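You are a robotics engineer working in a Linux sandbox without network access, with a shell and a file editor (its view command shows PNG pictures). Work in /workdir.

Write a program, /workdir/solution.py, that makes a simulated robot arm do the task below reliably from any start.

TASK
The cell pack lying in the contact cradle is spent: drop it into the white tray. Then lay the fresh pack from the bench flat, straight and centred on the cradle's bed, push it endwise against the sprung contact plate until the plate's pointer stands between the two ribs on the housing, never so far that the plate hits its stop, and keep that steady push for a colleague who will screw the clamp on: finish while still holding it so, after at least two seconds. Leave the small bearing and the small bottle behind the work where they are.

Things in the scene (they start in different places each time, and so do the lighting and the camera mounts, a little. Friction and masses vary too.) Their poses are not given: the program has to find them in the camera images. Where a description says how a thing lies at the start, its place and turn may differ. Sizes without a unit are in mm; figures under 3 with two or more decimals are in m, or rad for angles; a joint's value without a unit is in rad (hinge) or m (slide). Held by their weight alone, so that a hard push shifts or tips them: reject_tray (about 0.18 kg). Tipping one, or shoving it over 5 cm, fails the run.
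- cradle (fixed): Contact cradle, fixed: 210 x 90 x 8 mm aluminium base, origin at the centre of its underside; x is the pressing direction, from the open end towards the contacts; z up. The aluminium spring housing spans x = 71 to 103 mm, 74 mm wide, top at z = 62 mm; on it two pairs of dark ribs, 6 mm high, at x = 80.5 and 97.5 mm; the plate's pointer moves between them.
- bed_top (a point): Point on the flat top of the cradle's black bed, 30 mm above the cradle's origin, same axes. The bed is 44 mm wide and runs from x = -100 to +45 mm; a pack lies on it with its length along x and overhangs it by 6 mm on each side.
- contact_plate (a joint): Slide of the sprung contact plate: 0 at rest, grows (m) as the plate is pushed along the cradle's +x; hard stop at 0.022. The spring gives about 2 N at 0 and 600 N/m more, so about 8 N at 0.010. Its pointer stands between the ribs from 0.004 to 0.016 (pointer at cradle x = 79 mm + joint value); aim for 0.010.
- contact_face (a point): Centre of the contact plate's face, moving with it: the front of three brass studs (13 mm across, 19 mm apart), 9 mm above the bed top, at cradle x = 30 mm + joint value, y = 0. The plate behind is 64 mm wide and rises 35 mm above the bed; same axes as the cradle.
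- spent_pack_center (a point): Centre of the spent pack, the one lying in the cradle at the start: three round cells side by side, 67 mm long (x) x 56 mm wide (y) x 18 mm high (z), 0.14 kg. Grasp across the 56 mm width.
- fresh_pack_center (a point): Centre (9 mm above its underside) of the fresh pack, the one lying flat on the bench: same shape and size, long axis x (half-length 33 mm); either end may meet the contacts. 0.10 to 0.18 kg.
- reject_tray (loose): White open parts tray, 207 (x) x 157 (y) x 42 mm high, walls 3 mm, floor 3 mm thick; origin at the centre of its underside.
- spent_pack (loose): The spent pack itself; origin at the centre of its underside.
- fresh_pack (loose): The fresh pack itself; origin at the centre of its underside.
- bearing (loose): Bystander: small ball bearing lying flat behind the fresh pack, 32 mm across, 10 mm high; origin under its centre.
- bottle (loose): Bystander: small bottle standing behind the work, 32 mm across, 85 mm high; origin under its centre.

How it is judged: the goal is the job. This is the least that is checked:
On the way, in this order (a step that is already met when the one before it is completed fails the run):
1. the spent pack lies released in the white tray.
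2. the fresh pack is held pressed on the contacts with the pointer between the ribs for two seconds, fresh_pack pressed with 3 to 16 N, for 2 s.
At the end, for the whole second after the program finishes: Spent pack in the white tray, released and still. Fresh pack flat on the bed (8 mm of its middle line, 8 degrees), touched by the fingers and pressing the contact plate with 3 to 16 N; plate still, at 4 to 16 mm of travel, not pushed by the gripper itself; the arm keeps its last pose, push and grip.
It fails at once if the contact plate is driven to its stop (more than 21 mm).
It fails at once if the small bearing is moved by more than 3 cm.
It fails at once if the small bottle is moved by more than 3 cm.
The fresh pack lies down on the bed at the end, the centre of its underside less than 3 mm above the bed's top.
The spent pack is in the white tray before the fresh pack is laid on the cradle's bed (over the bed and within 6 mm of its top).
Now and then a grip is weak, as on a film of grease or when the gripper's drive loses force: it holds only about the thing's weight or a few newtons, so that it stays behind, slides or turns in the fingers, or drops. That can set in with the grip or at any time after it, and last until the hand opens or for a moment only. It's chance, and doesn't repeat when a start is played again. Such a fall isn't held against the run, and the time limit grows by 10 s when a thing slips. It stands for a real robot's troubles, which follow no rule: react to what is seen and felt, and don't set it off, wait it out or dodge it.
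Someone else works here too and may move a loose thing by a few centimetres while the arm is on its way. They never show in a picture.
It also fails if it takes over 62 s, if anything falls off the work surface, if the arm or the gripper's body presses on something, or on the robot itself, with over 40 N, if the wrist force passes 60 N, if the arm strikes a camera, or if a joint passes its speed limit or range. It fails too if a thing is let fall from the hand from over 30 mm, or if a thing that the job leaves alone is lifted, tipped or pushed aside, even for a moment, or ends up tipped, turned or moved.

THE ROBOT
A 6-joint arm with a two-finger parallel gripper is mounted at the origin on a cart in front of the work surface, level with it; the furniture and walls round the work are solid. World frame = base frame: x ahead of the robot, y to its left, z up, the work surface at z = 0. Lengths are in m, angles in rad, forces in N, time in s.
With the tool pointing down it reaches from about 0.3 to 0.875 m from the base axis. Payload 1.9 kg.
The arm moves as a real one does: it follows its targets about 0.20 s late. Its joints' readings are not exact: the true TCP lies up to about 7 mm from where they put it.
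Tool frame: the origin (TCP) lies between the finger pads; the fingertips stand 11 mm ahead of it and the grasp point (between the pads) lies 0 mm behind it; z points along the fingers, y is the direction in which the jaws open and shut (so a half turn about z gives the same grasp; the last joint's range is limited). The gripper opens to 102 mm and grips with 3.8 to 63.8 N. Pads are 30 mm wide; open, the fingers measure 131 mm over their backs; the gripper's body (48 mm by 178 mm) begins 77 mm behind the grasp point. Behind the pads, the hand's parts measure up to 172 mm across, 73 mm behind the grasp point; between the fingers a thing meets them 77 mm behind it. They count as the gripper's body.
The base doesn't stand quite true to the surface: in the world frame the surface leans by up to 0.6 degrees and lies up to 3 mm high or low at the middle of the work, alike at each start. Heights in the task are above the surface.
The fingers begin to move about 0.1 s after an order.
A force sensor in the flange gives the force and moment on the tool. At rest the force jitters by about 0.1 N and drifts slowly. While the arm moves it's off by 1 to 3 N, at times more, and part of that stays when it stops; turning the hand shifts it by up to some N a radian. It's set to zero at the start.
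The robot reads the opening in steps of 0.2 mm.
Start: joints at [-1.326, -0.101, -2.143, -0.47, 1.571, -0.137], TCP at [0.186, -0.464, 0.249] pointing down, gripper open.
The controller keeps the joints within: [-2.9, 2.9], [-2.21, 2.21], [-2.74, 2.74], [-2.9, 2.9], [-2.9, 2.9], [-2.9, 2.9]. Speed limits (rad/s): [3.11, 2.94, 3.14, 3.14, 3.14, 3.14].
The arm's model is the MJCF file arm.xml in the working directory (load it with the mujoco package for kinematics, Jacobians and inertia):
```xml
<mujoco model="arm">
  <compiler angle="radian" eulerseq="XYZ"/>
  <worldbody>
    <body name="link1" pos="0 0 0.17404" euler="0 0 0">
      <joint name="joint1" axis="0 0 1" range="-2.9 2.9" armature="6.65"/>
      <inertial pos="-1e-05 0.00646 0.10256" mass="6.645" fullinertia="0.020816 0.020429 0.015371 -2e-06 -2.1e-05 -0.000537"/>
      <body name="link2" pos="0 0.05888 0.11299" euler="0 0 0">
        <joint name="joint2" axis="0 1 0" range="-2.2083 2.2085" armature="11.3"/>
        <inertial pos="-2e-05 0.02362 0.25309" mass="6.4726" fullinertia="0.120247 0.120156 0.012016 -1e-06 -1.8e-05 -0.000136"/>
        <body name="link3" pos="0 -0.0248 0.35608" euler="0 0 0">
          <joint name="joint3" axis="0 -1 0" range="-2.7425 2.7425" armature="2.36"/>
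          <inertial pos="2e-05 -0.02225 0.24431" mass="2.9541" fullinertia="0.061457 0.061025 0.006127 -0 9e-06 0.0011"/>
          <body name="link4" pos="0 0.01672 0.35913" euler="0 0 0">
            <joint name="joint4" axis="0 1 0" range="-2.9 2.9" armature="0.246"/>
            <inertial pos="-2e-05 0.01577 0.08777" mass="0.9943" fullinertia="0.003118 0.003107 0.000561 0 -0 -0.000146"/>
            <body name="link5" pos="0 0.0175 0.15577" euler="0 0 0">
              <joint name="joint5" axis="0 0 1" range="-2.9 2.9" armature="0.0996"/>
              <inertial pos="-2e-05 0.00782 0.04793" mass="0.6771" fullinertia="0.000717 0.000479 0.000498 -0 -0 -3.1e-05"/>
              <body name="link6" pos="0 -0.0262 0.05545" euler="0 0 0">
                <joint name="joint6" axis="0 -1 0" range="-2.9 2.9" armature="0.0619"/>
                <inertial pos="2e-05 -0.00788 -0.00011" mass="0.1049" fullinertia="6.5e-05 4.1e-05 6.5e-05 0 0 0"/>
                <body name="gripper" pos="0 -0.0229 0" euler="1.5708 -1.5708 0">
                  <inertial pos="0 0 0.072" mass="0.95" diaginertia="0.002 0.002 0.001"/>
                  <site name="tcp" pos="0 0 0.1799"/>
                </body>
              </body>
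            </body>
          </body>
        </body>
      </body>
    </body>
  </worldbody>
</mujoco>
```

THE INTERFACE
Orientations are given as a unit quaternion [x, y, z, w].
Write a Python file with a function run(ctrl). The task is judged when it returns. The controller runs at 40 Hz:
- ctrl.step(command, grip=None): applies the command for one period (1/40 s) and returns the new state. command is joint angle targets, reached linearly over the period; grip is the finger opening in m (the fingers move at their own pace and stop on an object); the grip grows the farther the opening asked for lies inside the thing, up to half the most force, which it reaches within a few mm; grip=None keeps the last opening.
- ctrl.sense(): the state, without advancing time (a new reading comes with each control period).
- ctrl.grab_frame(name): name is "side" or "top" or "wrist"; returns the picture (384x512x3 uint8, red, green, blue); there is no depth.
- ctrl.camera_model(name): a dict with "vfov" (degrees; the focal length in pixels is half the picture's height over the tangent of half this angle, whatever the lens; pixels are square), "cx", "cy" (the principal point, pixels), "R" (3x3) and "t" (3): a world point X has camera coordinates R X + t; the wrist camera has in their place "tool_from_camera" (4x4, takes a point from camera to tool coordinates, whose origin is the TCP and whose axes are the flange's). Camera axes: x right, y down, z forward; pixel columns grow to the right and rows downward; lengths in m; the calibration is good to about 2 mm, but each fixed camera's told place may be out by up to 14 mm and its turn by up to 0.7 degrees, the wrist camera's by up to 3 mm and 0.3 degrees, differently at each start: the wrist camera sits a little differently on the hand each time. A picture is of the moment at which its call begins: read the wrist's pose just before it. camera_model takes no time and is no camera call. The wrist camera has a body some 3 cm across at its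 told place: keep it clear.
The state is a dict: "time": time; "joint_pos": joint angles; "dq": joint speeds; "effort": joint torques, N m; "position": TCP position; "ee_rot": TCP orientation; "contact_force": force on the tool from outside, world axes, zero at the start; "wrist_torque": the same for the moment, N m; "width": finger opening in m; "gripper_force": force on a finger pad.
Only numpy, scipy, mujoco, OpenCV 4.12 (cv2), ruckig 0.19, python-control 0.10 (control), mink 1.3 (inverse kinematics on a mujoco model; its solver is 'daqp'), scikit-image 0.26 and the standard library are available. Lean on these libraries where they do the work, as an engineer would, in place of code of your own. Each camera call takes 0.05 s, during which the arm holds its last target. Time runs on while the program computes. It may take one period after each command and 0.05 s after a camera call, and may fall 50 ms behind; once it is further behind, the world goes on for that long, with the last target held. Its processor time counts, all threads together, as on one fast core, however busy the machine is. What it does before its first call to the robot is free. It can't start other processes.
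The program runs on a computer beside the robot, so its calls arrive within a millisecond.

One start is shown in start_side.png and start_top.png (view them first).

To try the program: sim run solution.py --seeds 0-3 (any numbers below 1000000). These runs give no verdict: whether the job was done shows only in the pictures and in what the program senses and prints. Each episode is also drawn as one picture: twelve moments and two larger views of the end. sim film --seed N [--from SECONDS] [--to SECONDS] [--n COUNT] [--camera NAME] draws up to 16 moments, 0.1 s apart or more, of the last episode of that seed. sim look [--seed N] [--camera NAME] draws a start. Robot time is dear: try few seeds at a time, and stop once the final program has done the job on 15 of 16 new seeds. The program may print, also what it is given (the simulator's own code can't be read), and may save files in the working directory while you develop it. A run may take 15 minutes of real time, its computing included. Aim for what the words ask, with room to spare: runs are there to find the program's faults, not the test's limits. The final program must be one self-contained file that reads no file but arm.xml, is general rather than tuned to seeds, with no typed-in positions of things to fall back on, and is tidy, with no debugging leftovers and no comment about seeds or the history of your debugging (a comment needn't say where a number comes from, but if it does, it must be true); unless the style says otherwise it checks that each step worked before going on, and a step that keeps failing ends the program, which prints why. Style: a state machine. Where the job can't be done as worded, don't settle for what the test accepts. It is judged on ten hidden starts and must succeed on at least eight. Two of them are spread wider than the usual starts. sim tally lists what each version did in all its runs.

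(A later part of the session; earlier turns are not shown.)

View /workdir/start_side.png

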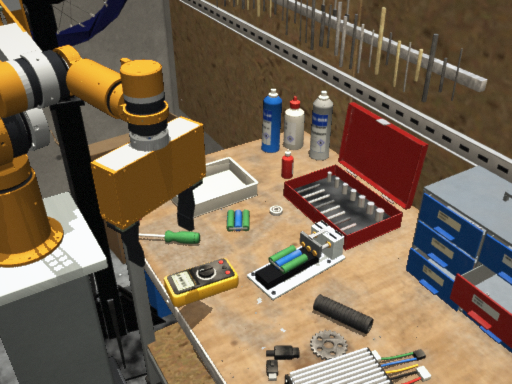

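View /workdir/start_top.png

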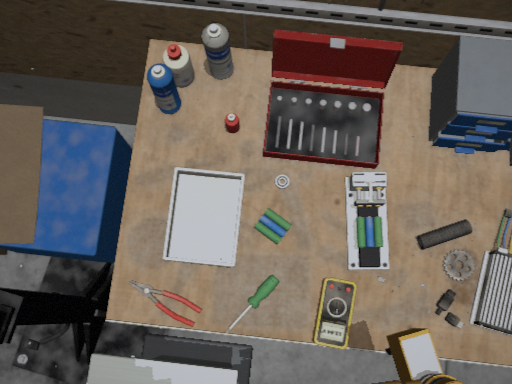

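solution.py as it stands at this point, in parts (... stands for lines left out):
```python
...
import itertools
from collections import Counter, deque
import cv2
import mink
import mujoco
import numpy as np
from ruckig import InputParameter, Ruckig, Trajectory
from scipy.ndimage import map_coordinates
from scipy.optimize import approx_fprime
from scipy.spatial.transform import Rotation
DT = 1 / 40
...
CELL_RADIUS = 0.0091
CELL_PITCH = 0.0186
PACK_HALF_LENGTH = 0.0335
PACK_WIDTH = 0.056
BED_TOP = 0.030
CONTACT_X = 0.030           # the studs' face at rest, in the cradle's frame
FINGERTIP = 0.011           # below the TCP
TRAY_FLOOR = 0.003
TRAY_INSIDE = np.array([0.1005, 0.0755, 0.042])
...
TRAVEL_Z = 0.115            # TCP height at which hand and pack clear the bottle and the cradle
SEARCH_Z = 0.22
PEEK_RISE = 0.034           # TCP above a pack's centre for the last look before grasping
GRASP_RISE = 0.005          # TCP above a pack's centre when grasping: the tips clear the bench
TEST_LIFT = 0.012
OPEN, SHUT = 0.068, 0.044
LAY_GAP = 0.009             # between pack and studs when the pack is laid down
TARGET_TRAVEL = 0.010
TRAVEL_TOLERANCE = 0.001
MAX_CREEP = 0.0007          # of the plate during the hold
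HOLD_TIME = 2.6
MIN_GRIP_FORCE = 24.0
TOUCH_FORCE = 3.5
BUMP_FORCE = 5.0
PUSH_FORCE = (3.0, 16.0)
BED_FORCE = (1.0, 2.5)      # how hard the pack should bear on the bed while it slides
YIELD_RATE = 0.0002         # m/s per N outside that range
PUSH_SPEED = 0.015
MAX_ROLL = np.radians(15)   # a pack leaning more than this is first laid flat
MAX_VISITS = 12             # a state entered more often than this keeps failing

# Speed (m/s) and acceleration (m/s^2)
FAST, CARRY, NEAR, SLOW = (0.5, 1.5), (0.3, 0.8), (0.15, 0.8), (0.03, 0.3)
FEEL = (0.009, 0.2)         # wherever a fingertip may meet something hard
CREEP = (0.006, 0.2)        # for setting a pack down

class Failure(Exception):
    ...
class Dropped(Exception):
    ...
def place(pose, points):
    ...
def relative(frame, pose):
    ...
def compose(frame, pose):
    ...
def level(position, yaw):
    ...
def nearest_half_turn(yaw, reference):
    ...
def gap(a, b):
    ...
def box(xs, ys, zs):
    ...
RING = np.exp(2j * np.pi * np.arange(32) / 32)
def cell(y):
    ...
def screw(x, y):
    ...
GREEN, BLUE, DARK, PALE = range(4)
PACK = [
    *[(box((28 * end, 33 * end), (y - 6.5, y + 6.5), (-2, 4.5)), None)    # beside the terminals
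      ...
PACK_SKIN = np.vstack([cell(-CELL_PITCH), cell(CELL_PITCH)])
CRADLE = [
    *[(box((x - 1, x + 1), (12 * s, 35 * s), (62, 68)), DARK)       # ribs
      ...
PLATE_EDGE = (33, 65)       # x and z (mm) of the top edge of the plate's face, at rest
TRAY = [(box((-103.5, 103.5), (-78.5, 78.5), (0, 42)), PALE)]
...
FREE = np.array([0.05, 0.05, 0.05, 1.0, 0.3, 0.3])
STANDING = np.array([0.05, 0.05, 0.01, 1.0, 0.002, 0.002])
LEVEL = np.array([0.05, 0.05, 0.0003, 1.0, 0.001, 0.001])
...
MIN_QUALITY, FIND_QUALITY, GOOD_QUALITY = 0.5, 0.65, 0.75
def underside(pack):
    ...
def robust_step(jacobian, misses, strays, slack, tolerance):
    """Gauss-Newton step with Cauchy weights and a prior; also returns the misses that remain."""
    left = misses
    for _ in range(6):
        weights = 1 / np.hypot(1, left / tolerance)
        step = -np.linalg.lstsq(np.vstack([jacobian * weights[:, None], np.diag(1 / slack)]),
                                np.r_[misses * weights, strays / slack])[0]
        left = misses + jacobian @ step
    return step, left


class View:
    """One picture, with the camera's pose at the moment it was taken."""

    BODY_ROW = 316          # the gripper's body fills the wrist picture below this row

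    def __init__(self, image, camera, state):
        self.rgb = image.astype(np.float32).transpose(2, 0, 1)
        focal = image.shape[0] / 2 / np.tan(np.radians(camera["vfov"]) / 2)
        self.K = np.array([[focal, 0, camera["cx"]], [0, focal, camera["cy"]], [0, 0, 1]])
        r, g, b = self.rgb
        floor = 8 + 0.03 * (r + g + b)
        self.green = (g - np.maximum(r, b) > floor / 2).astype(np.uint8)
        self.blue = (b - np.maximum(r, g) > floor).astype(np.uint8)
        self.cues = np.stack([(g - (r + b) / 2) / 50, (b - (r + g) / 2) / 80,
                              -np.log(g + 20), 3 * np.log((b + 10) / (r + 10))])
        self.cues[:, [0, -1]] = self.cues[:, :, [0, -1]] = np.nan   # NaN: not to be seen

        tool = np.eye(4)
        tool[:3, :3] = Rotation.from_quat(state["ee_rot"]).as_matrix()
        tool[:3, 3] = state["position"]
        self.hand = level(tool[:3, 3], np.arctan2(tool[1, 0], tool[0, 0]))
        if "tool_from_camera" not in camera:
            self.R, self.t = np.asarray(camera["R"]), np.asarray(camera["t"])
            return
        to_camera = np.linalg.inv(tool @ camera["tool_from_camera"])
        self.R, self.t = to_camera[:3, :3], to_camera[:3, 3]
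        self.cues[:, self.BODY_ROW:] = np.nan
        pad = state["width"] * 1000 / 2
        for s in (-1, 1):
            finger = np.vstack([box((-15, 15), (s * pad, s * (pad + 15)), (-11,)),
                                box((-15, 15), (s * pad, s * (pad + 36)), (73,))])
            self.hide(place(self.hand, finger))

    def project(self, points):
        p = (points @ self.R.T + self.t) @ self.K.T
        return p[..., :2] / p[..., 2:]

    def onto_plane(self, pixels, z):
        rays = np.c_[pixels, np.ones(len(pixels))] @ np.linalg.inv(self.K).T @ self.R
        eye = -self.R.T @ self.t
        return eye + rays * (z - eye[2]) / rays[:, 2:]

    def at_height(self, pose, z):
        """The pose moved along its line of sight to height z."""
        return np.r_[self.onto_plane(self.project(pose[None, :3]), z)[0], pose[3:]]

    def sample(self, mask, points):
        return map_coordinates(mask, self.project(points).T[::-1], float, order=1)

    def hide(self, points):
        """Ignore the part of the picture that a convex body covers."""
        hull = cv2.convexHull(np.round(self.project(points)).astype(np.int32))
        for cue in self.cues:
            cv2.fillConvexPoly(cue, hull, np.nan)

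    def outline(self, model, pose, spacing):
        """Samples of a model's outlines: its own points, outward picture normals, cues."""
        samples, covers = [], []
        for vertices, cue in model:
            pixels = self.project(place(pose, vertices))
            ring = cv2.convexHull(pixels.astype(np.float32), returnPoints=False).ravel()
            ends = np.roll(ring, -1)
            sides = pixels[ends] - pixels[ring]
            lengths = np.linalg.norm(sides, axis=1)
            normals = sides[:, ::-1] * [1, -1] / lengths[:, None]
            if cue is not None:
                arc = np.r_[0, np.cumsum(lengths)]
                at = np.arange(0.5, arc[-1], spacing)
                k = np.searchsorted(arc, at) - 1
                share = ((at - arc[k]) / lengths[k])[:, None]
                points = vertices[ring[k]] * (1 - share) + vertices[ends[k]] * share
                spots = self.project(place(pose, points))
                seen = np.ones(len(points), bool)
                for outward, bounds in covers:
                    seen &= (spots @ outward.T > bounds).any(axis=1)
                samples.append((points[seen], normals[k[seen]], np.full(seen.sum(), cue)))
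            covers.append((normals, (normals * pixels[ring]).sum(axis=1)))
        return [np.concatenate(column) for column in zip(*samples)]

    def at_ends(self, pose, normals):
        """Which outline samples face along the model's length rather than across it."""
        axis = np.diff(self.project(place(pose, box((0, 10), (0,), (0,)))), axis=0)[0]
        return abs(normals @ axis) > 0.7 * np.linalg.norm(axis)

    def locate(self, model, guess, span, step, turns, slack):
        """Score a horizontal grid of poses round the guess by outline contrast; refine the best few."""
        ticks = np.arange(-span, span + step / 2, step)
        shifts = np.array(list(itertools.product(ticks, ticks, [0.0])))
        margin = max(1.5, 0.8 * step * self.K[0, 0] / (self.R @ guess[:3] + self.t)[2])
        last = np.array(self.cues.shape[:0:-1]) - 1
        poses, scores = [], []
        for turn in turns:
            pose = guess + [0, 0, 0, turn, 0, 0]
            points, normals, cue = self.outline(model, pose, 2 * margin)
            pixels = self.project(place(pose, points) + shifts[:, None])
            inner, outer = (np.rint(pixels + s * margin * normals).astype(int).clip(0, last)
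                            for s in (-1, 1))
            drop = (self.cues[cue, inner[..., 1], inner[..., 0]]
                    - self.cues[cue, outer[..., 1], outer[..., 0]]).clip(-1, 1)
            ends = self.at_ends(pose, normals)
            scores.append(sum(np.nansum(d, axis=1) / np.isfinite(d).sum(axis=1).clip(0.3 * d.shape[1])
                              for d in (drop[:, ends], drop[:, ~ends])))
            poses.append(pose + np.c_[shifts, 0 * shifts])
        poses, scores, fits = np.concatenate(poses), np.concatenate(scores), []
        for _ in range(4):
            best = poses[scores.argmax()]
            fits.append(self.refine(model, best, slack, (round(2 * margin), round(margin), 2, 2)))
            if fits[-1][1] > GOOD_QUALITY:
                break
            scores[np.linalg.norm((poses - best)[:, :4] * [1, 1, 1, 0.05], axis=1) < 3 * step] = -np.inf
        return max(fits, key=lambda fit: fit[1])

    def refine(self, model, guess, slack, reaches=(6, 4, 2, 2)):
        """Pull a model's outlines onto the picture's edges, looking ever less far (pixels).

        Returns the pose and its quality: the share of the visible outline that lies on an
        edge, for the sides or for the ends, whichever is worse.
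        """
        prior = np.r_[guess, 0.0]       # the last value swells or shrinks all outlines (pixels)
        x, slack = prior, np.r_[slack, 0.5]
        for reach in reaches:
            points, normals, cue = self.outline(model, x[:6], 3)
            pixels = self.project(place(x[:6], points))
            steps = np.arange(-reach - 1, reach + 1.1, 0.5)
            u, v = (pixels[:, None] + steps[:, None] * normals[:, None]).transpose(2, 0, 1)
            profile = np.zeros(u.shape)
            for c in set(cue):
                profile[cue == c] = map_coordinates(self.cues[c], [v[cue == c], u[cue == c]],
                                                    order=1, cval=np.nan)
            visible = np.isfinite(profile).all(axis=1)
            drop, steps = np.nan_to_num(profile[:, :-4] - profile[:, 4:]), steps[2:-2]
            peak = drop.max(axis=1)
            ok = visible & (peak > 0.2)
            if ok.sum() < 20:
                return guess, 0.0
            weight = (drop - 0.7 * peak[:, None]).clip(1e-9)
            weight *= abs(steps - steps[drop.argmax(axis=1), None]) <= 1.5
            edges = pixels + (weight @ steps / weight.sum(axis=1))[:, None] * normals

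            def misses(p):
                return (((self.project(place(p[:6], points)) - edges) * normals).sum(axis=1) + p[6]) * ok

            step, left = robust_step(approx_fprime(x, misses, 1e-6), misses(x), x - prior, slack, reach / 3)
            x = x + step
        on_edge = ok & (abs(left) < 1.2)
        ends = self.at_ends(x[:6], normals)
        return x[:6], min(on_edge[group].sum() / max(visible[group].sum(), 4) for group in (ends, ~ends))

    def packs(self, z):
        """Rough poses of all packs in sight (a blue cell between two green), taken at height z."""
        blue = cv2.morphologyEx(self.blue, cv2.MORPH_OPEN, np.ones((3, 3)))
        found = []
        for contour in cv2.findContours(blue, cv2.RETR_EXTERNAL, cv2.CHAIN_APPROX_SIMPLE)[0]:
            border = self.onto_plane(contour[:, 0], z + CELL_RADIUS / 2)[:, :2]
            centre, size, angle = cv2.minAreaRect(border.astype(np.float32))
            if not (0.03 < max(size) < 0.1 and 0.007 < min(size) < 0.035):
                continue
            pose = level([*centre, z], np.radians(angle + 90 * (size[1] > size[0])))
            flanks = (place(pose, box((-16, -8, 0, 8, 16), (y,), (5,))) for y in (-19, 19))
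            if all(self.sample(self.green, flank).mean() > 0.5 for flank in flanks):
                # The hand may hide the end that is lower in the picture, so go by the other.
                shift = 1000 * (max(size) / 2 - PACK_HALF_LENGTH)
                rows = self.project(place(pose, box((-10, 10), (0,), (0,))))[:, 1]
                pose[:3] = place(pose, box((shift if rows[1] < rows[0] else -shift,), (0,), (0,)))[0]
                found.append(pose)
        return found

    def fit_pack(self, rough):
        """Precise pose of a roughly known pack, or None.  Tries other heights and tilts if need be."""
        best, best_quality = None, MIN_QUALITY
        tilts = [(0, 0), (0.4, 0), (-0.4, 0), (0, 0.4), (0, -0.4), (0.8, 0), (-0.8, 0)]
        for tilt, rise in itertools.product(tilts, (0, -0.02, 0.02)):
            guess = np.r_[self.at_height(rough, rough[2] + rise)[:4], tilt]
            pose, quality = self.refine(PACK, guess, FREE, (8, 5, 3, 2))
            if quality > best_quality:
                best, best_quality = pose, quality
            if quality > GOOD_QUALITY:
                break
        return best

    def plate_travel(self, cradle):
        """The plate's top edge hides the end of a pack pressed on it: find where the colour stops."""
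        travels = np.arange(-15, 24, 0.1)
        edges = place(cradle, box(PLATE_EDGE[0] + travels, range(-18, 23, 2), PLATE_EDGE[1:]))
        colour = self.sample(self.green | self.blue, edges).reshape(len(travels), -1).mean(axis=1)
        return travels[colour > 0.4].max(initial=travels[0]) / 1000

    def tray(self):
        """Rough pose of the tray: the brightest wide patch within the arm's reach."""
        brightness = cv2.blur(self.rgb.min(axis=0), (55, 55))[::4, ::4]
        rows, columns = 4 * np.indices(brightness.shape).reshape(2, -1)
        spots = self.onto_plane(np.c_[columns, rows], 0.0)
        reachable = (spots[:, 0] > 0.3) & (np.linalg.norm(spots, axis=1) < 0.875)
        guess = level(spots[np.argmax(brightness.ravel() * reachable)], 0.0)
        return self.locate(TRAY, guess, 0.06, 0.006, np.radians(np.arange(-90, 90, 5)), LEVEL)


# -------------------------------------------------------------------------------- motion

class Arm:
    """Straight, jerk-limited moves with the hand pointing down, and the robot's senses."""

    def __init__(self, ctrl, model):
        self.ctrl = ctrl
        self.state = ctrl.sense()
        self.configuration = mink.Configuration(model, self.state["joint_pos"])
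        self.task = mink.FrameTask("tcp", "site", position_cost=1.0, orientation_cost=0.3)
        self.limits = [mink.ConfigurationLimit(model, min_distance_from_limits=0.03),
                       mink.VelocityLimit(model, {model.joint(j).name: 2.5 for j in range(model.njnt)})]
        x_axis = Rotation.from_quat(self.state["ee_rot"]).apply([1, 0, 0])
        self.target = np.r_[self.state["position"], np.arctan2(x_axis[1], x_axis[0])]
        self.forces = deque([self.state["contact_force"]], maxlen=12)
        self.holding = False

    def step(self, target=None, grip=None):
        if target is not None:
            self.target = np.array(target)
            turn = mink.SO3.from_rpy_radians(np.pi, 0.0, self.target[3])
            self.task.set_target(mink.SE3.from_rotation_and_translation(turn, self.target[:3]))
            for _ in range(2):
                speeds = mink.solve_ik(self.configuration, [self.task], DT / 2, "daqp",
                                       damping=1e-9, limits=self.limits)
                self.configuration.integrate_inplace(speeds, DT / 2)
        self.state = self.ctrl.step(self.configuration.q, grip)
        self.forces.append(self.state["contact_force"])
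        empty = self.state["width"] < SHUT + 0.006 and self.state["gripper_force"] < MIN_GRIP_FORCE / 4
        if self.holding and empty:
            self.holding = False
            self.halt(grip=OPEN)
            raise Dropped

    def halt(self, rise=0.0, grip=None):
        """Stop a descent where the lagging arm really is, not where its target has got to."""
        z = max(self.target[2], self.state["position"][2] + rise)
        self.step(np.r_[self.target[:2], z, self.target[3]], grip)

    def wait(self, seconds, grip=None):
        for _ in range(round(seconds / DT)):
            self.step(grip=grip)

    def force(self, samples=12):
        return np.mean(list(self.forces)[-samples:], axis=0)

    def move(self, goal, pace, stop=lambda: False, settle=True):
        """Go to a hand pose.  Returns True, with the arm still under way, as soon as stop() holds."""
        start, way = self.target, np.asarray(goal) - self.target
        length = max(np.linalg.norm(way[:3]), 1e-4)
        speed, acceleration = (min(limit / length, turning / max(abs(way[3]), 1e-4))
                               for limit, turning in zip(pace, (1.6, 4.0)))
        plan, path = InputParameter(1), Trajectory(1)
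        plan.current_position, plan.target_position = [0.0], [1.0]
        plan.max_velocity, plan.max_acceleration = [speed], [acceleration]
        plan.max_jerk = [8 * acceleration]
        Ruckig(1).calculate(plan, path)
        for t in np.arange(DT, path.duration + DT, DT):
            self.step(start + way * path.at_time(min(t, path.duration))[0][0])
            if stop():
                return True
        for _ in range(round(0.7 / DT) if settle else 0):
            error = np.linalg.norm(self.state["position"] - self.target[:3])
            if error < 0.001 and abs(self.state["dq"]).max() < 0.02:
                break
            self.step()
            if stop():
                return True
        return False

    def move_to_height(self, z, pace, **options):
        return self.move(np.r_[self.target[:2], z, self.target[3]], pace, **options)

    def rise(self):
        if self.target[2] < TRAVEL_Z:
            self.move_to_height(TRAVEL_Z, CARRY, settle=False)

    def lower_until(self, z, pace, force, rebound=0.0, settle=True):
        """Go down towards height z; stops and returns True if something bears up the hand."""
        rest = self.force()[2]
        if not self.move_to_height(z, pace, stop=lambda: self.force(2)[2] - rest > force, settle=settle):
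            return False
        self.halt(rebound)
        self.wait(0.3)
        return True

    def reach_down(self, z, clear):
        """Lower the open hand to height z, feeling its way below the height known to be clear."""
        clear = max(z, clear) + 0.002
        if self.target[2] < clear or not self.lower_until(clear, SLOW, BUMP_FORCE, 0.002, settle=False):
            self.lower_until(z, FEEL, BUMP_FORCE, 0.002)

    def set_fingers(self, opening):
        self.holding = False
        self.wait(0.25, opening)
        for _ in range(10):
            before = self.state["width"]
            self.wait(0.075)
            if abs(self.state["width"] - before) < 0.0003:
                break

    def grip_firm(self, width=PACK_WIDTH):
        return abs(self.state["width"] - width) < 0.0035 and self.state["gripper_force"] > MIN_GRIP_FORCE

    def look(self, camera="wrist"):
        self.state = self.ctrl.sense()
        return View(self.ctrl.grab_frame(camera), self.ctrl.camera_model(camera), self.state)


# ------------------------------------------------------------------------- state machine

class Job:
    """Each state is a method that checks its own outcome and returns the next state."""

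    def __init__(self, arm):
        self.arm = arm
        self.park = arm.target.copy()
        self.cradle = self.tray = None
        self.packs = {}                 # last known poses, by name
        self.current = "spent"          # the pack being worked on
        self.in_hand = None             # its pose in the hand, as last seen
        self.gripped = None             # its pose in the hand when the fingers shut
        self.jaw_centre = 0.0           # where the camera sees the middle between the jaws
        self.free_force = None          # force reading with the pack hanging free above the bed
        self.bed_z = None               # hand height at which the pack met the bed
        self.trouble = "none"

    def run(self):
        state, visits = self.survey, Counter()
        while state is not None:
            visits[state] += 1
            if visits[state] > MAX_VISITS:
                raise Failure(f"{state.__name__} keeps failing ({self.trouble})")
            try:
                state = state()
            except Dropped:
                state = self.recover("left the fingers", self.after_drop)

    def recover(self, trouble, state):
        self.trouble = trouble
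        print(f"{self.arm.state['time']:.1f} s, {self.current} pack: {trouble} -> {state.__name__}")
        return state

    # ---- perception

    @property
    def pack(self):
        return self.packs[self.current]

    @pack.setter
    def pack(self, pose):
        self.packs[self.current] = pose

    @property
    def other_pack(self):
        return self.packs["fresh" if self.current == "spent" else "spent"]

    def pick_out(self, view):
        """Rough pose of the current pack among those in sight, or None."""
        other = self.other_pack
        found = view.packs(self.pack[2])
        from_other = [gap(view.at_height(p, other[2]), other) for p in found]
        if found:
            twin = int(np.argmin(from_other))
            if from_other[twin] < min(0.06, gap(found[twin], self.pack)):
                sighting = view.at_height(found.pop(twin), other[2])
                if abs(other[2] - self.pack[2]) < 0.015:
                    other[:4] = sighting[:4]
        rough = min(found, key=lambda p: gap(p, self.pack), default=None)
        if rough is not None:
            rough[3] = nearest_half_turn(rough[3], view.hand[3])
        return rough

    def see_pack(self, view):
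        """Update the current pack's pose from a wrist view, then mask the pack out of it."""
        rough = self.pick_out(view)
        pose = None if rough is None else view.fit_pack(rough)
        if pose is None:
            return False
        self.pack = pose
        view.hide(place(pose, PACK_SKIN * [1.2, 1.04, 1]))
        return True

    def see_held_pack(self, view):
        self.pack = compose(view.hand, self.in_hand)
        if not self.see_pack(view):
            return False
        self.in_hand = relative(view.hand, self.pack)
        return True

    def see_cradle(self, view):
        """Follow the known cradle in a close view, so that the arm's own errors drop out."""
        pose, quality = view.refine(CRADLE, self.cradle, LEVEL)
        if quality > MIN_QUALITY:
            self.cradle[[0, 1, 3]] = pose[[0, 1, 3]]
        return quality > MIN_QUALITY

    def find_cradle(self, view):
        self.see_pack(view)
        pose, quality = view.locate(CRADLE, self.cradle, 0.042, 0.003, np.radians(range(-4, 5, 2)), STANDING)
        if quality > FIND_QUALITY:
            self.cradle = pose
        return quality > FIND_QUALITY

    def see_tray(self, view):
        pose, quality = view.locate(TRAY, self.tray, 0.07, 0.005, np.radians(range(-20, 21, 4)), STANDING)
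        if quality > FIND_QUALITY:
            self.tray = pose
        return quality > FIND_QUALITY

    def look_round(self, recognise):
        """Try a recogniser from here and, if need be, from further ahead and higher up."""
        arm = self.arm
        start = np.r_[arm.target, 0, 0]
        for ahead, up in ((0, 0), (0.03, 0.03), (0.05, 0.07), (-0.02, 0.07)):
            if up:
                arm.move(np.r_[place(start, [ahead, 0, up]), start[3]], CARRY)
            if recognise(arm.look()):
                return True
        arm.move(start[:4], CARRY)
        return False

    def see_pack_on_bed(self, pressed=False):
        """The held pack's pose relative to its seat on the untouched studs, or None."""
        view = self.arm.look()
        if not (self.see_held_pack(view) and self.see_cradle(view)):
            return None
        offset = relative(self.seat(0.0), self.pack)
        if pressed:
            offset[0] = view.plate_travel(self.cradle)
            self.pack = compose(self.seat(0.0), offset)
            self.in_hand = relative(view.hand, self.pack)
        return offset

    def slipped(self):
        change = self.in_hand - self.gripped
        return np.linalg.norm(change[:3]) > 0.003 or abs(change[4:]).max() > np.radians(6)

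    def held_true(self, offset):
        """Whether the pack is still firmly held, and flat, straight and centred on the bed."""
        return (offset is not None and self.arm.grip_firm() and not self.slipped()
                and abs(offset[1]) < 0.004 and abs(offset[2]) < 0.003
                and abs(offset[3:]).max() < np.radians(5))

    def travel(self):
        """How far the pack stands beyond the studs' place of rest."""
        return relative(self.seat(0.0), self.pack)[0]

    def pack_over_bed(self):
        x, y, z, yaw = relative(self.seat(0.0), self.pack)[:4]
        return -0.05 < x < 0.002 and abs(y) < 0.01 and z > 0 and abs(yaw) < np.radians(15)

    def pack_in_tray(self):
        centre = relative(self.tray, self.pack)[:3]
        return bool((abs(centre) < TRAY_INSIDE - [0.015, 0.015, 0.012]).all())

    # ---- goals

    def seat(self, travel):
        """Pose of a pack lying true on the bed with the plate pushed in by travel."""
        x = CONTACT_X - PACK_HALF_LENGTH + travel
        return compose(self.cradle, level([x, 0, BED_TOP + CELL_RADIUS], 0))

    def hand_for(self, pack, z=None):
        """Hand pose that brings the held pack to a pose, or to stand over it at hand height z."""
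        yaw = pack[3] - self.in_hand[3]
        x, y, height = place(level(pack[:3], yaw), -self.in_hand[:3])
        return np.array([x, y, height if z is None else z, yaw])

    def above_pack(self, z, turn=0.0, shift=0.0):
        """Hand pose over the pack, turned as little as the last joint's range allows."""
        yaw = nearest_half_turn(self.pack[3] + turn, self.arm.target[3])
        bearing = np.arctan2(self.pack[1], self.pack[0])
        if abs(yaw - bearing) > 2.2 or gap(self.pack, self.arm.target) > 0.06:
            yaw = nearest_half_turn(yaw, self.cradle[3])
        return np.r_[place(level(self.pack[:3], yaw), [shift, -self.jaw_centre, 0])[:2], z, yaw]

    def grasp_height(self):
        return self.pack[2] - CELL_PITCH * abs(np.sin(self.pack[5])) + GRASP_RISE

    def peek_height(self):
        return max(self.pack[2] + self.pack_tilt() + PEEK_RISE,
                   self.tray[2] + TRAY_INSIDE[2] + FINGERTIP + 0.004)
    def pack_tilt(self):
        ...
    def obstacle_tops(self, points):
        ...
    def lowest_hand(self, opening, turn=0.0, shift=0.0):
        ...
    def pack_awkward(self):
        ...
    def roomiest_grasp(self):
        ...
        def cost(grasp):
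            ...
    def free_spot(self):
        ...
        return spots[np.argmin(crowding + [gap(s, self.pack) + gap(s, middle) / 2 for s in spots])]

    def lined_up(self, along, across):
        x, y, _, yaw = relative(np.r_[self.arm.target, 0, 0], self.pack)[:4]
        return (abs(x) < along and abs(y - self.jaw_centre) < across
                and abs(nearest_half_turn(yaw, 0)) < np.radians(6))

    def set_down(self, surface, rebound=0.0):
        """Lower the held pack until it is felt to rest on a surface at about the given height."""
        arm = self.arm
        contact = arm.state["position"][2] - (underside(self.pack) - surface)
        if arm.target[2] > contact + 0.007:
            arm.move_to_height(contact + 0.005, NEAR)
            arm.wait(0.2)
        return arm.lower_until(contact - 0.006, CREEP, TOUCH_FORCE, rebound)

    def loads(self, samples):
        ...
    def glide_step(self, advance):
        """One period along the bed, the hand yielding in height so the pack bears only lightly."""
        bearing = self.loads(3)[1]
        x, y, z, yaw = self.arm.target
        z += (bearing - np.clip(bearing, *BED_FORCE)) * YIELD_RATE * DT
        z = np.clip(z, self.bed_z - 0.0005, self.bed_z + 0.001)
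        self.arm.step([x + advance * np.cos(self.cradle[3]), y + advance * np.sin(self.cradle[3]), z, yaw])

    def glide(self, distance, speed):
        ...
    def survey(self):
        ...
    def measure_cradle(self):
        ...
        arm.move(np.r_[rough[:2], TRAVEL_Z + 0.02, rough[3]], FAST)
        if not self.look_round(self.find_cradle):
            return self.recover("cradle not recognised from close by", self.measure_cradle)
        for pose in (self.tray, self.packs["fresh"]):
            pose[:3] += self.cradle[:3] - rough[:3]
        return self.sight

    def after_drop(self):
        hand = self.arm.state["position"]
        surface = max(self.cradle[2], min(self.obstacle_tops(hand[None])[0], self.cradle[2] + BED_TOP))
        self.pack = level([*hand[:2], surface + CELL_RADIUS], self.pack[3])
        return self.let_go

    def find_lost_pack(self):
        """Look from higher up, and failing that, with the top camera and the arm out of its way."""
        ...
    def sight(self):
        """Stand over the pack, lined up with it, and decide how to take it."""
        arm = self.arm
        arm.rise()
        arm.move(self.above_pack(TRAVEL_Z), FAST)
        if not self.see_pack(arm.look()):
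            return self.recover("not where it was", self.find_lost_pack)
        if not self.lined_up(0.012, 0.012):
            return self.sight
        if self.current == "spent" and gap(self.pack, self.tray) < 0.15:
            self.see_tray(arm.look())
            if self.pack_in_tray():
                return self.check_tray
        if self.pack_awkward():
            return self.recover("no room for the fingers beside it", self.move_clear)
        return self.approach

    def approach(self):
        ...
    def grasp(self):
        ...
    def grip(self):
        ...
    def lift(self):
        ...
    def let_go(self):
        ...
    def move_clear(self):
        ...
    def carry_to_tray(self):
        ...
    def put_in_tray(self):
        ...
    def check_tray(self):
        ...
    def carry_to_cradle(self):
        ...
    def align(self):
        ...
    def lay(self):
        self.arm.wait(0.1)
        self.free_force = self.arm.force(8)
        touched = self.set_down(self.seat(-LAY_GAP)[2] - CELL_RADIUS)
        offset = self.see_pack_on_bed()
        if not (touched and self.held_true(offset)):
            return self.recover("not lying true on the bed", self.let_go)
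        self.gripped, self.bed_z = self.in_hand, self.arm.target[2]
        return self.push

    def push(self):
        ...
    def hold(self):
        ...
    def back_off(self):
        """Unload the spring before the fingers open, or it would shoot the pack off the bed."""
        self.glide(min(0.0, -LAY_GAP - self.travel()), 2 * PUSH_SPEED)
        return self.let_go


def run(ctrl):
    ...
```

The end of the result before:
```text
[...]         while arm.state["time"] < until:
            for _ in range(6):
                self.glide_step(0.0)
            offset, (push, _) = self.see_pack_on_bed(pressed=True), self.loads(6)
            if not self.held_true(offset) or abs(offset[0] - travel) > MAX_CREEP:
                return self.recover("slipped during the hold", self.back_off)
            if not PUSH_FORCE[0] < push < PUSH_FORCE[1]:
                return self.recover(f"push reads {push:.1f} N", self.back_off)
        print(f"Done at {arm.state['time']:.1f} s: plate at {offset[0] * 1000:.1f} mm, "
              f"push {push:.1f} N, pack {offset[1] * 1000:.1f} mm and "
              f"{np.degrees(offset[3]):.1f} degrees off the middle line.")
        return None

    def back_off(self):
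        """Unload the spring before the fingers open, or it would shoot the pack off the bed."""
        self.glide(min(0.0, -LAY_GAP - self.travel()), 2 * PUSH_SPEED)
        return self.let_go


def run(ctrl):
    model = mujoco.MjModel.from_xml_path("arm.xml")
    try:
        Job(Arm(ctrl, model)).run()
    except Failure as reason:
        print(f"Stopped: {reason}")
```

```bash
cd /workdir; python - <<'E'
s=open('solution.py').read()
def rep(a,b):
    global s
    assert s.count(a)==1,(s.count(a),a); s=s.replace(a,b)
def between(a,b,new):
    global s
    i=s.index(a); j=s.index(b,i); s=s[:i]+new+s[j:]
between("    def above_pack","    def grasp_height",'''    def above_pack(self, z, turn=0.0, shift=0.0, unwind=False):
        """Hand pose over the pack, turned least from the present one or, to unwind, from the arm's line."""
        heading = self.bearing() if unwind or turn else self.arm.target[3]
        yaw = nearest_half_turn(self.pack[3] + turn, heading)
        return np.r_[place(level(self.pack[:3], yaw), [shift, -self.jaw_centre, 0])[:2], z, yaw]

    def bearing(self):
        return np.arctan2(self.pack[1], self.pack[0])

''')
rep('''        arm.move(self.above_pack(TRAVEL_Z), FAST)
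''','''        twist = self.above_pack(TRAVEL_Z)[3] - self.bearing()
        arm.move(self.above_pack(TRAVEL_Z, unwind=abs(twist) > MAX_TWIST), FAST)
''')
rep("MAX_VISITS = 12 ","MAX_TWIST = 2.2             # of the hand from the arm's line: keeps the last joint in range\nMAX_VISITS = 12 ")
rep("        self.bed_z = None               # hand height at which the pack met the bed","        self.laid_at = None             # hand pose in which the pack met the bed")
rep("self.gripped, self.bed_z = self.in_hand, self.arm.target[2]","self.gripped, self.laid_at = self.in_hand, self.arm.target")
rep("self.bed_z - 0.0005, self.bed_z + 0.001","self.laid_at[2] - 0.0005, self.laid_at[2] + 0.001")
rep("self.glide(min(0.0, -LAY_GAP - self.travel()), 2 * PUSH_SPEED)","self.glide(-gap(self.arm.target, self.laid_at), 2 * PUSH_SPEED)")
rep('''        bearing = self.loads(3)[1]''','''        load = self.loads(3)[1]''')
rep("(bearing - np.clip(bearing, *BED_FORCE))","(load - np.clip(load, *BED_FORCE))")
rep("    # ---- goals\n","    # ---- where to put the hand\n")
rep("    def set_down(self","    # ---- moves in contact\n\n    def set_down(self")
rep("    def slipped(self):","    # ---- checks\n\n    def slipped(self):")
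rep('''        self.arm = arm
        self.park''','''        self.arm = arm
        self.park''')
rep("        self.holding = False\n\n    def step","        self.holding = False            # while set, an empty hand raises Dropped\n\n    def step")
rep('''    def after_drop(self):
''','''    def after_drop(self):
        """Expect the pack on whatever lies under the hand."""
''')
open('solution.py','w').write(s)
E
sed -n 140,640p solution.py; awk 'length>110' solution.py; wc -l solution.py
```

```text
    (box((-105, 105), (-45, 45), (0, 8)), PALE),                    # base
]
PLATE_EDGE = (33, 65)       # x and z (mm) of the top edge of the plate's face, at rest
TRAY = [(box((-103.5, 103.5), (-78.5, 78.5), (0, 42)), PALE)]

# How far each coordinate of a pose may stray from its first guess at little cost in a fit
FREE = np.array([0.05, 0.05, 0.05, 1.0, 0.3, 0.3])
STANDING = np.array([0.05, 0.05, 0.01, 1.0, 0.002, 0.002])
LEVEL = np.array([0.05, 0.05, 0.0003, 1.0, 0.001, 0.001])

# Fit quality needed to follow a known thing, to find one from close by, and to stop trying
MIN_QUALITY, FIND_QUALITY, GOOD_QUALITY = 0.5, 0.65, 0.75


def underside(pack):
    """Height of a pack's lowest point."""
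    return place(pack, PACK_SKIN)[:, 2].min()


# -------------------------------------------------------------------------------- vision

def robust_step(jacobian, misses, strays, slack, tolerance):
    """Gauss-Newton step with Cauchy weights and a prior; also returns the misses that remain."""
    left = misses
    for _ in range(6):
        weights = 1 / np.hypot(1, left / tolerance)
        step = -np.linalg.lstsq(np.vstack([jacobian * weights[:, None], np.diag(1 / slack)]),
                                np.r_[misses * weights, strays / slack])[0]
        left = misses + jacobian @ step
    return step, left


class View:
    """One picture, with the camera's pose at the moment it was taken."""

    BODY_ROW = 316          # the gripper's body fills the wrist picture below this row

    def __init__(self, image, camera, state):
        self.rgb = image.astype(np.float32).transpose(2, 0, 1)
        focal = image.shape[0] / 2 / np.tan(np.radians(camera["vfov"]) / 2)
        self.K = np.array([[focal, 0, camera["cx"]], [0, focal, camera["cy"]], [0, 0, 1]])
        r, g, b = self.rgb
        floor = 8 + 0.03 * (r + g + b)
        self.green = (g - np.maximum(r, b) > floor / 2).astype(np.uint8)
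        self.blue = (b - np.maximum(r, g) > floor).astype(np.uint8)
        self.cues = np.stack([(g - (r + b) / 2) / 50, (b - (r + g) / 2) / 80,
                              -np.log(g + 20), 3 * np.log((b + 10) / (r + 10))])
        self.cues[:, [0, -1]] = self.cues[:, :, [0, -1]] = np.nan   # NaN: not to be seen

        tool = np.eye(4)
        tool[:3, :3] = Rotation.from_quat(state["ee_rot"]).as_matrix()
        tool[:3, 3] = state["position"]
        self.hand = level(tool[:3, 3], np.arctan2(tool[1, 0], tool[0, 0]))
        if "tool_from_camera" not in camera:
            self.R, self.t = np.asarray(camera["R"]), np.asarray(camera["t"])
            return
        to_camera = np.linalg.inv(tool @ camera["tool_from_camera"])
        self.R, self.t = to_camera[:3, :3], to_camera[:3, 3]
        self.cues[:, self.BODY_ROW:] = np.nan
        pad = state["width"] * 1000 / 2
        for s in (-1, 1):
            finger = np.vstack([box((-15, 15), (s * pad, s * (pad + 15)), (-11,)),
                                box((-15, 15), (s * pad, s * (pad + 36)), (73,))])
            self.hide(place(self.hand, finger))

    def project(self, points):
        p = (points @ self.R.T + self.t) @ self.K.T
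        return p[..., :2] / p[..., 2:]

    def onto_plane(self, pixels, z):
        rays = np.c_[pixels, np.ones(len(pixels))] @ np.linalg.inv(self.K).T @ self.R
        eye = -self.R.T @ self.t
        return eye + rays * (z - eye[2]) / rays[:, 2:]

    def at_height(self, pose, z):
        """The pose moved along its line of sight to height z."""
        return np.r_[self.onto_plane(self.project(pose[None, :3]), z)[0], pose[3:]]

    def sample(self, mask, points):
        return map_coordinates(mask, self.project(points).T[::-1], float, order=1)

    def hide(self, points):
        """Ignore the part of the picture that a convex body covers."""
        hull = cv2.convexHull(np.round(self.project(points)).astype(np.int32))
        for cue in self.cues:
            cv2.fillConvexPoly(cue, hull, np.nan)

    def outline(self, model, pose, spacing):
        """Samples of a model's outlines: its own points, outward picture normals, cues."""
        samples, covers = [], []
        for vertices, cue in model:
            pixels = self.project(place(pose, vertices))
            ring = cv2.convexHull(pixels.astype(np.float32), returnPoints=False).ravel()
            ends = np.roll(ring, -1)
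            sides = pixels[ends] - pixels[ring]
            lengths = np.linalg.norm(sides, axis=1)
            normals = sides[:, ::-1] * [1, -1] / lengths[:, None]
            if cue is not None:
                arc = np.r_[0, np.cumsum(lengths)]
                at = np.arange(0.5, arc[-1], spacing)
                k = np.searchsorted(arc, at) - 1
                share = ((at - arc[k]) / lengths[k])[:, None]
                points = vertices[ring[k]] * (1 - share) + vertices[ends[k]] * share
                spots = self.project(place(pose, points))
                seen = np.ones(len(points), bool)
                for outward, bounds in covers:
                    seen &= (spots @ outward.T > bounds).any(axis=1)
                samples.append((points[seen], normals[k[seen]], np.full(seen.sum(), cue)))
            covers.append((normals, (normals * pixels[ring]).sum(axis=1)))
        return [np.concatenate(column) for column in zip(*samples)]

    def at_ends(self, pose, normals):
        """Which outline samples face along the model's length rather than across it."""
        axis = np.diff(self.project(place(pose, box((0, 10), (0,), (0,)))), axis=0)[0]
        return abs(normals @ axis) > 0.7 * np.linalg.norm(axis)

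    def locate(self, model, guess, span, step, turns, slack):
        """Score a horizontal grid of poses round the guess by outline contrast; refine the best few."""
        ticks = np.arange(-span, span + step / 2, step)
        shifts = np.array(list(itertools.product(ticks, ticks, [0.0])))
        margin = max(1.5, 0.8 * step * self.K[0, 0] / (self.R @ guess[:3] + self.t)[2])
        last = np.array(self.cues.shape[:0:-1]) - 1
        poses, scores = [], []
        for turn in turns:
            pose = guess + [0, 0, 0, turn, 0, 0]
            points, normals, cue = self.outline(model, pose, 2 * margin)
            pixels = self.project(place(pose, points) + shifts[:, None])
            inner, outer = (np.rint(pixels + s * margin * normals).astype(int).clip(0, last)
                            for s in (-1, 1))
            drop = (self.cues[cue, inner[..., 1], inner[..., 0]]
                    - self.cues[cue, outer[..., 1], outer[..., 0]]).clip(-1, 1)
            ends = self.at_ends(pose, normals)
            scores.append(sum(np.nansum(d, axis=1) / np.isfinite(d).sum(axis=1).clip(0.3 * d.shape[1])
                              for d in (drop[:, ends], drop[:, ~ends])))
            poses.append(pose + np.c_[shifts, 0 * shifts])
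        poses, scores, fits = np.concatenate(poses), np.concatenate(scores), []
        for _ in range(4):
            best = poses[scores.argmax()]
            fits.append(self.refine(model, best, slack, (round(2 * margin), round(margin), 2, 2)))
            if fits[-1][1] > GOOD_QUALITY:
                break
            scores[np.linalg.norm((poses - best)[:, :4] * [1, 1, 1, 0.05], axis=1) < 3 * step] = -np.inf
        return max(fits, key=lambda fit: fit[1])

    def refine(self, model, guess, slack, reaches=(6, 4, 2, 2)):
        """Pull a model's outlines onto the picture's edges, looking ever less far (pixels).

        Returns the pose and its quality: the share of the visible outline that lies on an
        edge, for the sides or for the ends, whichever is worse.
        """
        prior = np.r_[guess, 0.0]       # the last value swells or shrinks all outlines (pixels)
        x, slack = prior, np.r_[slack, 0.5]
        for reach in reaches:
            points, normals, cue = self.outline(model, x[:6], 3)
            pixels = self.project(place(x[:6], points))
            steps = np.arange(-reach - 1, reach + 1.1, 0.5)
            u, v = (pixels[:, None] + steps[:, None] * normals[:, None]).transpose(2, 0, 1)
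            profile = np.zeros(u.shape)
            for c in set(cue):
                profile[cue == c] = map_coordinates(self.cues[c], [v[cue == c], u[cue == c]],
                                                    order=1, cval=np.nan)
            visible = np.isfinite(profile).all(axis=1)
            drop, steps = np.nan_to_num(profile[:, :-4] - profile[:, 4:]), steps[2:-2]
            peak = drop.max(axis=1)
            ok = visible & (peak > 0.2)
            if ok.sum() < 20:
                return guess, 0.0
            weight = (drop - 0.7 * peak[:, None]).clip(1e-9)
            weight *= abs(steps - steps[drop.argmax(axis=1), None]) <= 1.5
            edges = pixels + (weight @ steps / weight.sum(axis=1))[:, None] * normals

            def misses(p):
                return (((self.project(place(p[:6], points)) - edges) * normals).sum(axis=1) + p[6]) * ok

            step, left = robust_step(approx_fprime(x, misses, 1e-6), misses(x), x - prior, slack, reach / 3)
            x = x + step
        on_edge = ok & (abs(left) < 1.2)
        ends = self.at_ends(x[:6], normals)
        return x[:6], min(on_edge[group].sum() / max(visible[group].sum(), 4) for group in (ends, ~ends))

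    def packs(self, z):
        """Rough poses of all packs in sight (a blue cell between two green), taken at height z."""
        blue = cv2.morphologyEx(self.blue, cv2.MORPH_OPEN, np.ones((3, 3)))
        found = []
        for contour in cv2.findContours(blue, cv2.RETR_EXTERNAL, cv2.CHAIN_APPROX_SIMPLE)[0]:
            border = self.onto_plane(contour[:, 0], z + CELL_RADIUS / 2)[:, :2]
            centre, size, angle = cv2.minAreaRect(border.astype(np.float32))
            if not (0.03 < max(size) < 0.1 and 0.007 < min(size) < 0.035):
                continue
            pose = level([*centre, z], np.radians(angle + 90 * (size[1] > size[0])))
            flanks = (place(pose, box((-16, -8, 0, 8, 16), (y,), (5,))) for y in (-19, 19))
            if all(self.sample(self.green, flank).mean() > 0.5 for flank in flanks):
                # The hand may hide the end that is lower in the picture, so go by the other.
                shift = 1000 * (max(size) / 2 - PACK_HALF_LENGTH)
                rows = self.project(place(pose, box((-10, 10), (0,), (0,))))[:, 1]
                pose[:3] = place(pose, box((shift if rows[1] < rows[0] else -shift,), (0,), (0,)))[0]
                found.append(pose)
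        return found

    def fit_pack(self, rough):
        """Precise pose of a roughly known pack, or None.  Tries other heights and tilts if need be."""
        best, best_quality = None, MIN_QUALITY
        tilts = [(0, 0), (0.4, 0), (-0.4, 0), (0, 0.4), (0, -0.4), (0.8, 0), (-0.8, 0)]
        for tilt, rise in itertools.product(tilts, (0, -0.02, 0.02)):
            guess = np.r_[self.at_height(rough, rough[2] + rise)[:4], tilt]
            pose, quality = self.refine(PACK, guess, FREE, (8, 5, 3, 2))
            if quality > best_quality:
                best, best_quality = pose, quality
            if quality > GOOD_QUALITY:
                break
        return best

    def plate_travel(self, cradle):
        """The plate's top edge hides the end of a pack pressed on it: find where the colour stops."""
        travels = np.arange(-15, 24, 0.1)
        edges = place(cradle, box(PLATE_EDGE[0] + travels, range(-18, 23, 2), PLATE_EDGE[1:]))
        colour = self.sample(self.green | self.blue, edges).reshape(len(travels), -1).mean(axis=1)
        return travels[colour > 0.4].max(initial=travels[0]) / 1000

    def tray(self):
        """Rough pose of the tray: the brightest wide patch within the arm's reach."""
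        brightness = cv2.blur(self.rgb.min(axis=0), (55, 55))[::4, ::4]
        rows, columns = 4 * np.indices(brightness.shape).reshape(2, -1)
        spots = self.onto_plane(np.c_[columns, rows], 0.0)
        reachable = (spots[:, 0] > 0.3) & (np.linalg.norm(spots, axis=1) < 0.875)
        guess = level(spots[np.argmax(brightness.ravel() * reachable)], 0.0)
        return self.locate(TRAY, guess, 0.06, 0.006, np.radians(np.arange(-90, 90, 5)), LEVEL)


# -------------------------------------------------------------------------------- motion

class Arm:
    """Straight, jerk-limited moves with the hand pointing down, and the robot's senses."""

    def __init__(self, ctrl, model):
        self.ctrl = ctrl
        self.state = ctrl.sense()
        self.configuration = mink.Configuration(model, self.state["joint_pos"])
        self.task = mink.FrameTask("tcp", "site", position_cost=1.0, orientation_cost=0.3)
        self.limits = [mink.ConfigurationLimit(model, min_distance_from_limits=0.03),
                       mink.VelocityLimit(model, {model.joint(j).name: 2.5 for j in range(model.njnt)})]
        x_axis = Rotation.from_quat(self.state["ee_rot"]).apply([1, 0, 0])
        self.target = np.r_[self.state["position"], np.arctan2(x_axis[1], x_axis[0])]
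        self.forces = deque([self.state["contact_force"]], maxlen=12)
        self.holding = False            # while set, an empty hand raises Dropped

    def step(self, target=None, grip=None):
        if target is not None:
            self.target = np.array(target)
            turn = mink.SO3.from_rpy_radians(np.pi, 0.0, self.target[3])
            self.task.set_target(mink.SE3.from_rotation_and_translation(turn, self.target[:3]))
            for _ in range(2):
                speeds = mink.solve_ik(self.configuration, [self.task], DT / 2, "daqp",
                                       damping=1e-9, limits=self.limits)
                self.configuration.integrate_inplace(speeds, DT / 2)
        self.state = self.ctrl.step(self.configuration.q, grip)
        self.forces.append(self.state["contact_force"])
        empty = self.state["width"] < SHUT + 0.006 and self.state["gripper_force"] < MIN_GRIP_FORCE / 4
        if self.holding and empty:
            self.holding = False
            self.halt(grip=OPEN)
            raise Dropped

    def halt(self, rise=0.0, grip=None):
        """Stop a descent where the lagging arm really is, not where its target has got to."""
        z = max(self.target[2], self.state["position"][2] + rise)
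        self.step(np.r_[self.target[:2], z, self.target[3]], grip)

    def wait(self, seconds, grip=None):
        for _ in range(round(seconds / DT)):
            self.step(grip=grip)

    def force(self, samples=12):
        return np.mean(list(self.forces)[-samples:], axis=0)

    def move(self, goal, pace, stop=lambda: False, settle=True):
        """Go to a hand pose.  Returns True, with the arm still under way, as soon as stop() holds."""
        start, way = self.target, np.asarray(goal) - self.target
        length = max(np.linalg.norm(way[:3]), 1e-4)
        speed, acceleration = (min(limit / length, turning / max(abs(way[3]), 1e-4))
                               for limit, turning in zip(pace, (1.6, 4.0)))
        plan, path = InputParameter(1), Trajectory(1)
        plan.current_position, plan.target_position = [0.0], [1.0]
        plan.max_velocity, plan.max_acceleration = [speed], [acceleration]
        plan.max_jerk = [8 * acceleration]
        Ruckig(1).calculate(plan, path)
        for t in np.arange(DT, path.duration + DT, DT):
            self.step(start + way * path.at_time(min(t, path.duration))[0][0])
            if stop():
                return True
        for _ in range(round(0.7 / DT) if settle else 0):
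            error = np.linalg.norm(self.state["position"] - self.target[:3])
            if error < 0.001 and abs(self.state["dq"]).max() < 0.02:
                break
            self.step()
            if stop():
                return True
        return False

    def move_to_height(self, z, pace, **options):
        return self.move(np.r_[self.target[:2], z, self.target[3]], pace, **options)

    def rise(self):
        if self.target[2] < TRAVEL_Z:
            self.move_to_height(TRAVEL_Z, CARRY, settle=False)

    def lower_until(self, z, pace, force, rebound=0.0, settle=True):
        """Go down towards height z; stops and returns True if something bears up the hand."""
        rest = self.force()[2]
        if not self.move_to_height(z, pace, stop=lambda: self.force(2)[2] - rest > force, settle=settle):
            return False
        self.halt(rebound)
        self.wait(0.3)
        return True

    def reach_down(self, z, clear):
        """Lower the open hand to height z, feeling its way below the height known to be clear."""
        clear = max(z, clear) + 0.002
        if self.target[2] < clear or not self.lower_until(clear, SLOW, BUMP_FORCE, 0.002, settle=False):
            self.lower_until(z, FEEL, BUMP_FORCE, 0.002)

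    def set_fingers(self, opening):
        self.holding = False
        self.wait(0.25, opening)
        for _ in range(10):
            before = self.state["width"]
            self.wait(0.075)
            if abs(self.state["width"] - before) < 0.0003:
                break

    def grip_firm(self, width=PACK_WIDTH):
        return abs(self.state["width"] - width) < 0.0035 and self.state["gripper_force"] > MIN_GRIP_FORCE

    def look(self, camera="wrist"):
        self.state = self.ctrl.sense()
        return View(self.ctrl.grab_frame(camera), self.ctrl.camera_model(camera), self.state)


# ------------------------------------------------------------------------- state machine

class Job:
    """Each state is a method that checks its own outcome and returns the next state."""

    def __init__(self, arm):
        self.arm = arm
        self.park = arm.target.copy()
        self.cradle = self.tray = None
        self.packs = {}                 # last known poses, by name
        self.current = "spent"          # the pack being worked on
        self.in_hand = None             # its pose in the hand, as last seen
        self.gripped = None             # its pose in the hand when the fingers shut
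        self.jaw_centre = 0.0           # where the camera sees the middle between the jaws
        self.free_force = None          # force reading with the pack hanging free above the bed
        self.laid_at = None             # hand pose in which the pack met the bed
        self.trouble = "none"

    def run(self):
        state, visits = self.survey, Counter()
        while state is not None:
            visits[state] += 1
            if visits[state] > MAX_VISITS:
                raise Failure(f"{state.__name__} keeps failing ({self.trouble})")
            try:
                state = state()
            except Dropped:
                state = self.recover("left the fingers", self.after_drop)

    def recover(self, trouble, state):
        self.trouble = trouble
        print(f"{self.arm.state['time']:.1f} s, {self.current} pack: {trouble} -> {state.__name__}")
        return state

    # ---- perception

    @property
    def pack(self):
        return self.packs[self.current]

    @pack.setter
    def pack(self, pose):
        self.packs[self.current] = pose

    @property
    def other_pack(self):
        return self.packs["fresh" if self.current == "spent" else "spent"]

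    def pick_out(self, view):
        """Rough pose of the current pack among those in sight, or None."""
        other = self.other_pack
        found = view.packs(self.pack[2])
        from_other = [gap(view.at_height(p, other[2]), other) for p in found]
        if found:
            twin = int(np.argmin(from_other))
            if from_other[twin] < min(0.06, gap(found[twin], self.pack)):
                sighting = view.at_height(found.pop(twin), other[2])
                if abs(other[2] - self.pack[2]) < 0.015:
                    other[:4] = sighting[:4]
        rough = min(found, key=lambda p: gap(p, self.pack), default=None)
        if rough is not None:
            rough[3] = nearest_half_turn(rough[3], view.hand[3])
        return rough

    def see_pack(self, view):
        """Update the current pack's pose from a wrist view, then mask the pack out of it."""
        rough = self.pick_out(view)
        pose = None if rough is None else view.fit_pack(rough)
        if pose is None:
            return False
        self.pack = pose
        view.hide(place(pose, PACK_SKIN * [1.2, 1.04, 1]))
        return True

    def see_held_pack(self, view):
        self.pack = compose(view.hand, self.in_hand)
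        if not self.see_pack(view):
            return False
        self.in_hand = relative(view.hand, self.pack)
        return True

    def see_cradle(self, view):
        """Follow the known cradle in a close view, so that the arm's own errors drop out."""
        pose, quality = view.refine(CRADLE, self.cradle, LEVEL)
        if quality > MIN_QUALITY:
            self.cradle[[0, 1, 3]] = pose[[0, 1, 3]]
        return quality > MIN_QUALITY

    def find_cradle(self, view):
        self.see_pack(view)
        pose, quality = view.locate(CRADLE, self.cradle, 0.042, 0.003, np.radians(range(-4, 5, 2)), STANDING)
        if quality > FIND_QUALITY:
            self.cradle = pose
        return quality > FIND_QUALITY

    def see_tray(self, view):
        pose, quality = view.locate(TRAY, self.tray, 0.07, 0.005, np.radians(range(-20, 21, 4)), STANDING)
        if quality > FIND_QUALITY:
            self.tray = pose
        return quality > FIND_QUALITY

    def look_round(self, recognise):
        """Try a recogniser from here and, if need be, from further ahead and higher up."""
        arm = self.arm
        start = np.r_[arm.target, 0, 0]
        for ahead, up in ((0, 0), (0.03, 0.03), (0.05, 0.07), (-0.02, 0.07)):
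            if up:
                arm.move(np.r_[place(start, [ahead, 0, up]), start[3]], CARRY)
            if recognise(arm.look()):
                return True
        arm.move(start[:4], CARRY)
        return False

    def see_pack_on_bed(self, pressed=False):
        """The held pack's pose relative to its seat on the untouched studs, or None."""
        view = self.arm.look()
        if not (self.see_held_pack(view) and self.see_cradle(view)):
            return None
        offset = relative(self.seat(0.0), self.pack)
        if pressed:
            offset[0] = view.plate_travel(self.cradle)
            self.pack = compose(self.seat(0.0), offset)
            self.in_hand = relative(view.hand, self.pack)
        return offset

    # ---- checks

    def slipped(self):
        change = self.in_hand - self.gripped
        return np.linalg.norm(change[:3]) > 0.003 or abs(change[4:]).max() > np.radians(6)

    def held_true(self, offset):
        """Whether the pack is still firmly held, and flat, straight and centred on the bed."""
        return (offset is not None and self.arm.grip_firm() and not self.slipped()
                and abs(offset[1]) < 0.004 and abs(offset[2]) < 0.003
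                and abs(offset[3:]).max() < np.radians(5))

    def travel(self):
        """How far the pack stands beyond the studs' place of rest."""
        return relative(self.seat(0.0), self.pack)[0]

    def pack_over_bed(self):
        x, y, z, yaw = relative(self.seat(0.0), self.pack)[:4]
        return -0.05 < x < 0.002 and abs(y) < 0.01 and z > 0 and abs(yaw) < np.radians(15)

    def pack_in_tray(self):
        centre = relative(self.tray, self.pack)[:3]
        return bool((abs(centre) < TRAY_INSIDE - [0.015, 0.015, 0.012]).all())

    # ---- where to put the hand

    def seat(self, travel):
        """Pose of a pack lying true on the bed with the plate pushed in by travel."""
        x = CONTACT_X - PACK_HALF_LENGTH + travel
        return compose(self.cradle, level([x, 0, BED_TOP + CELL_RADIUS], 0))

    def hand_for(self, pack, z=None):
        """Hand pose that brings the held pack to a pose, or to stand over it at hand height z."""
        yaw = pack[3] - self.in_hand[3]
        x, y, height = place(level(pack[:3], yaw), -self.in_hand[:3])
        return np.array([x, y, height if z is None else z, yaw])

    def above_pack(self, z, turn=0.0, shift=0.0, unwind=False):
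990 solution.py
```

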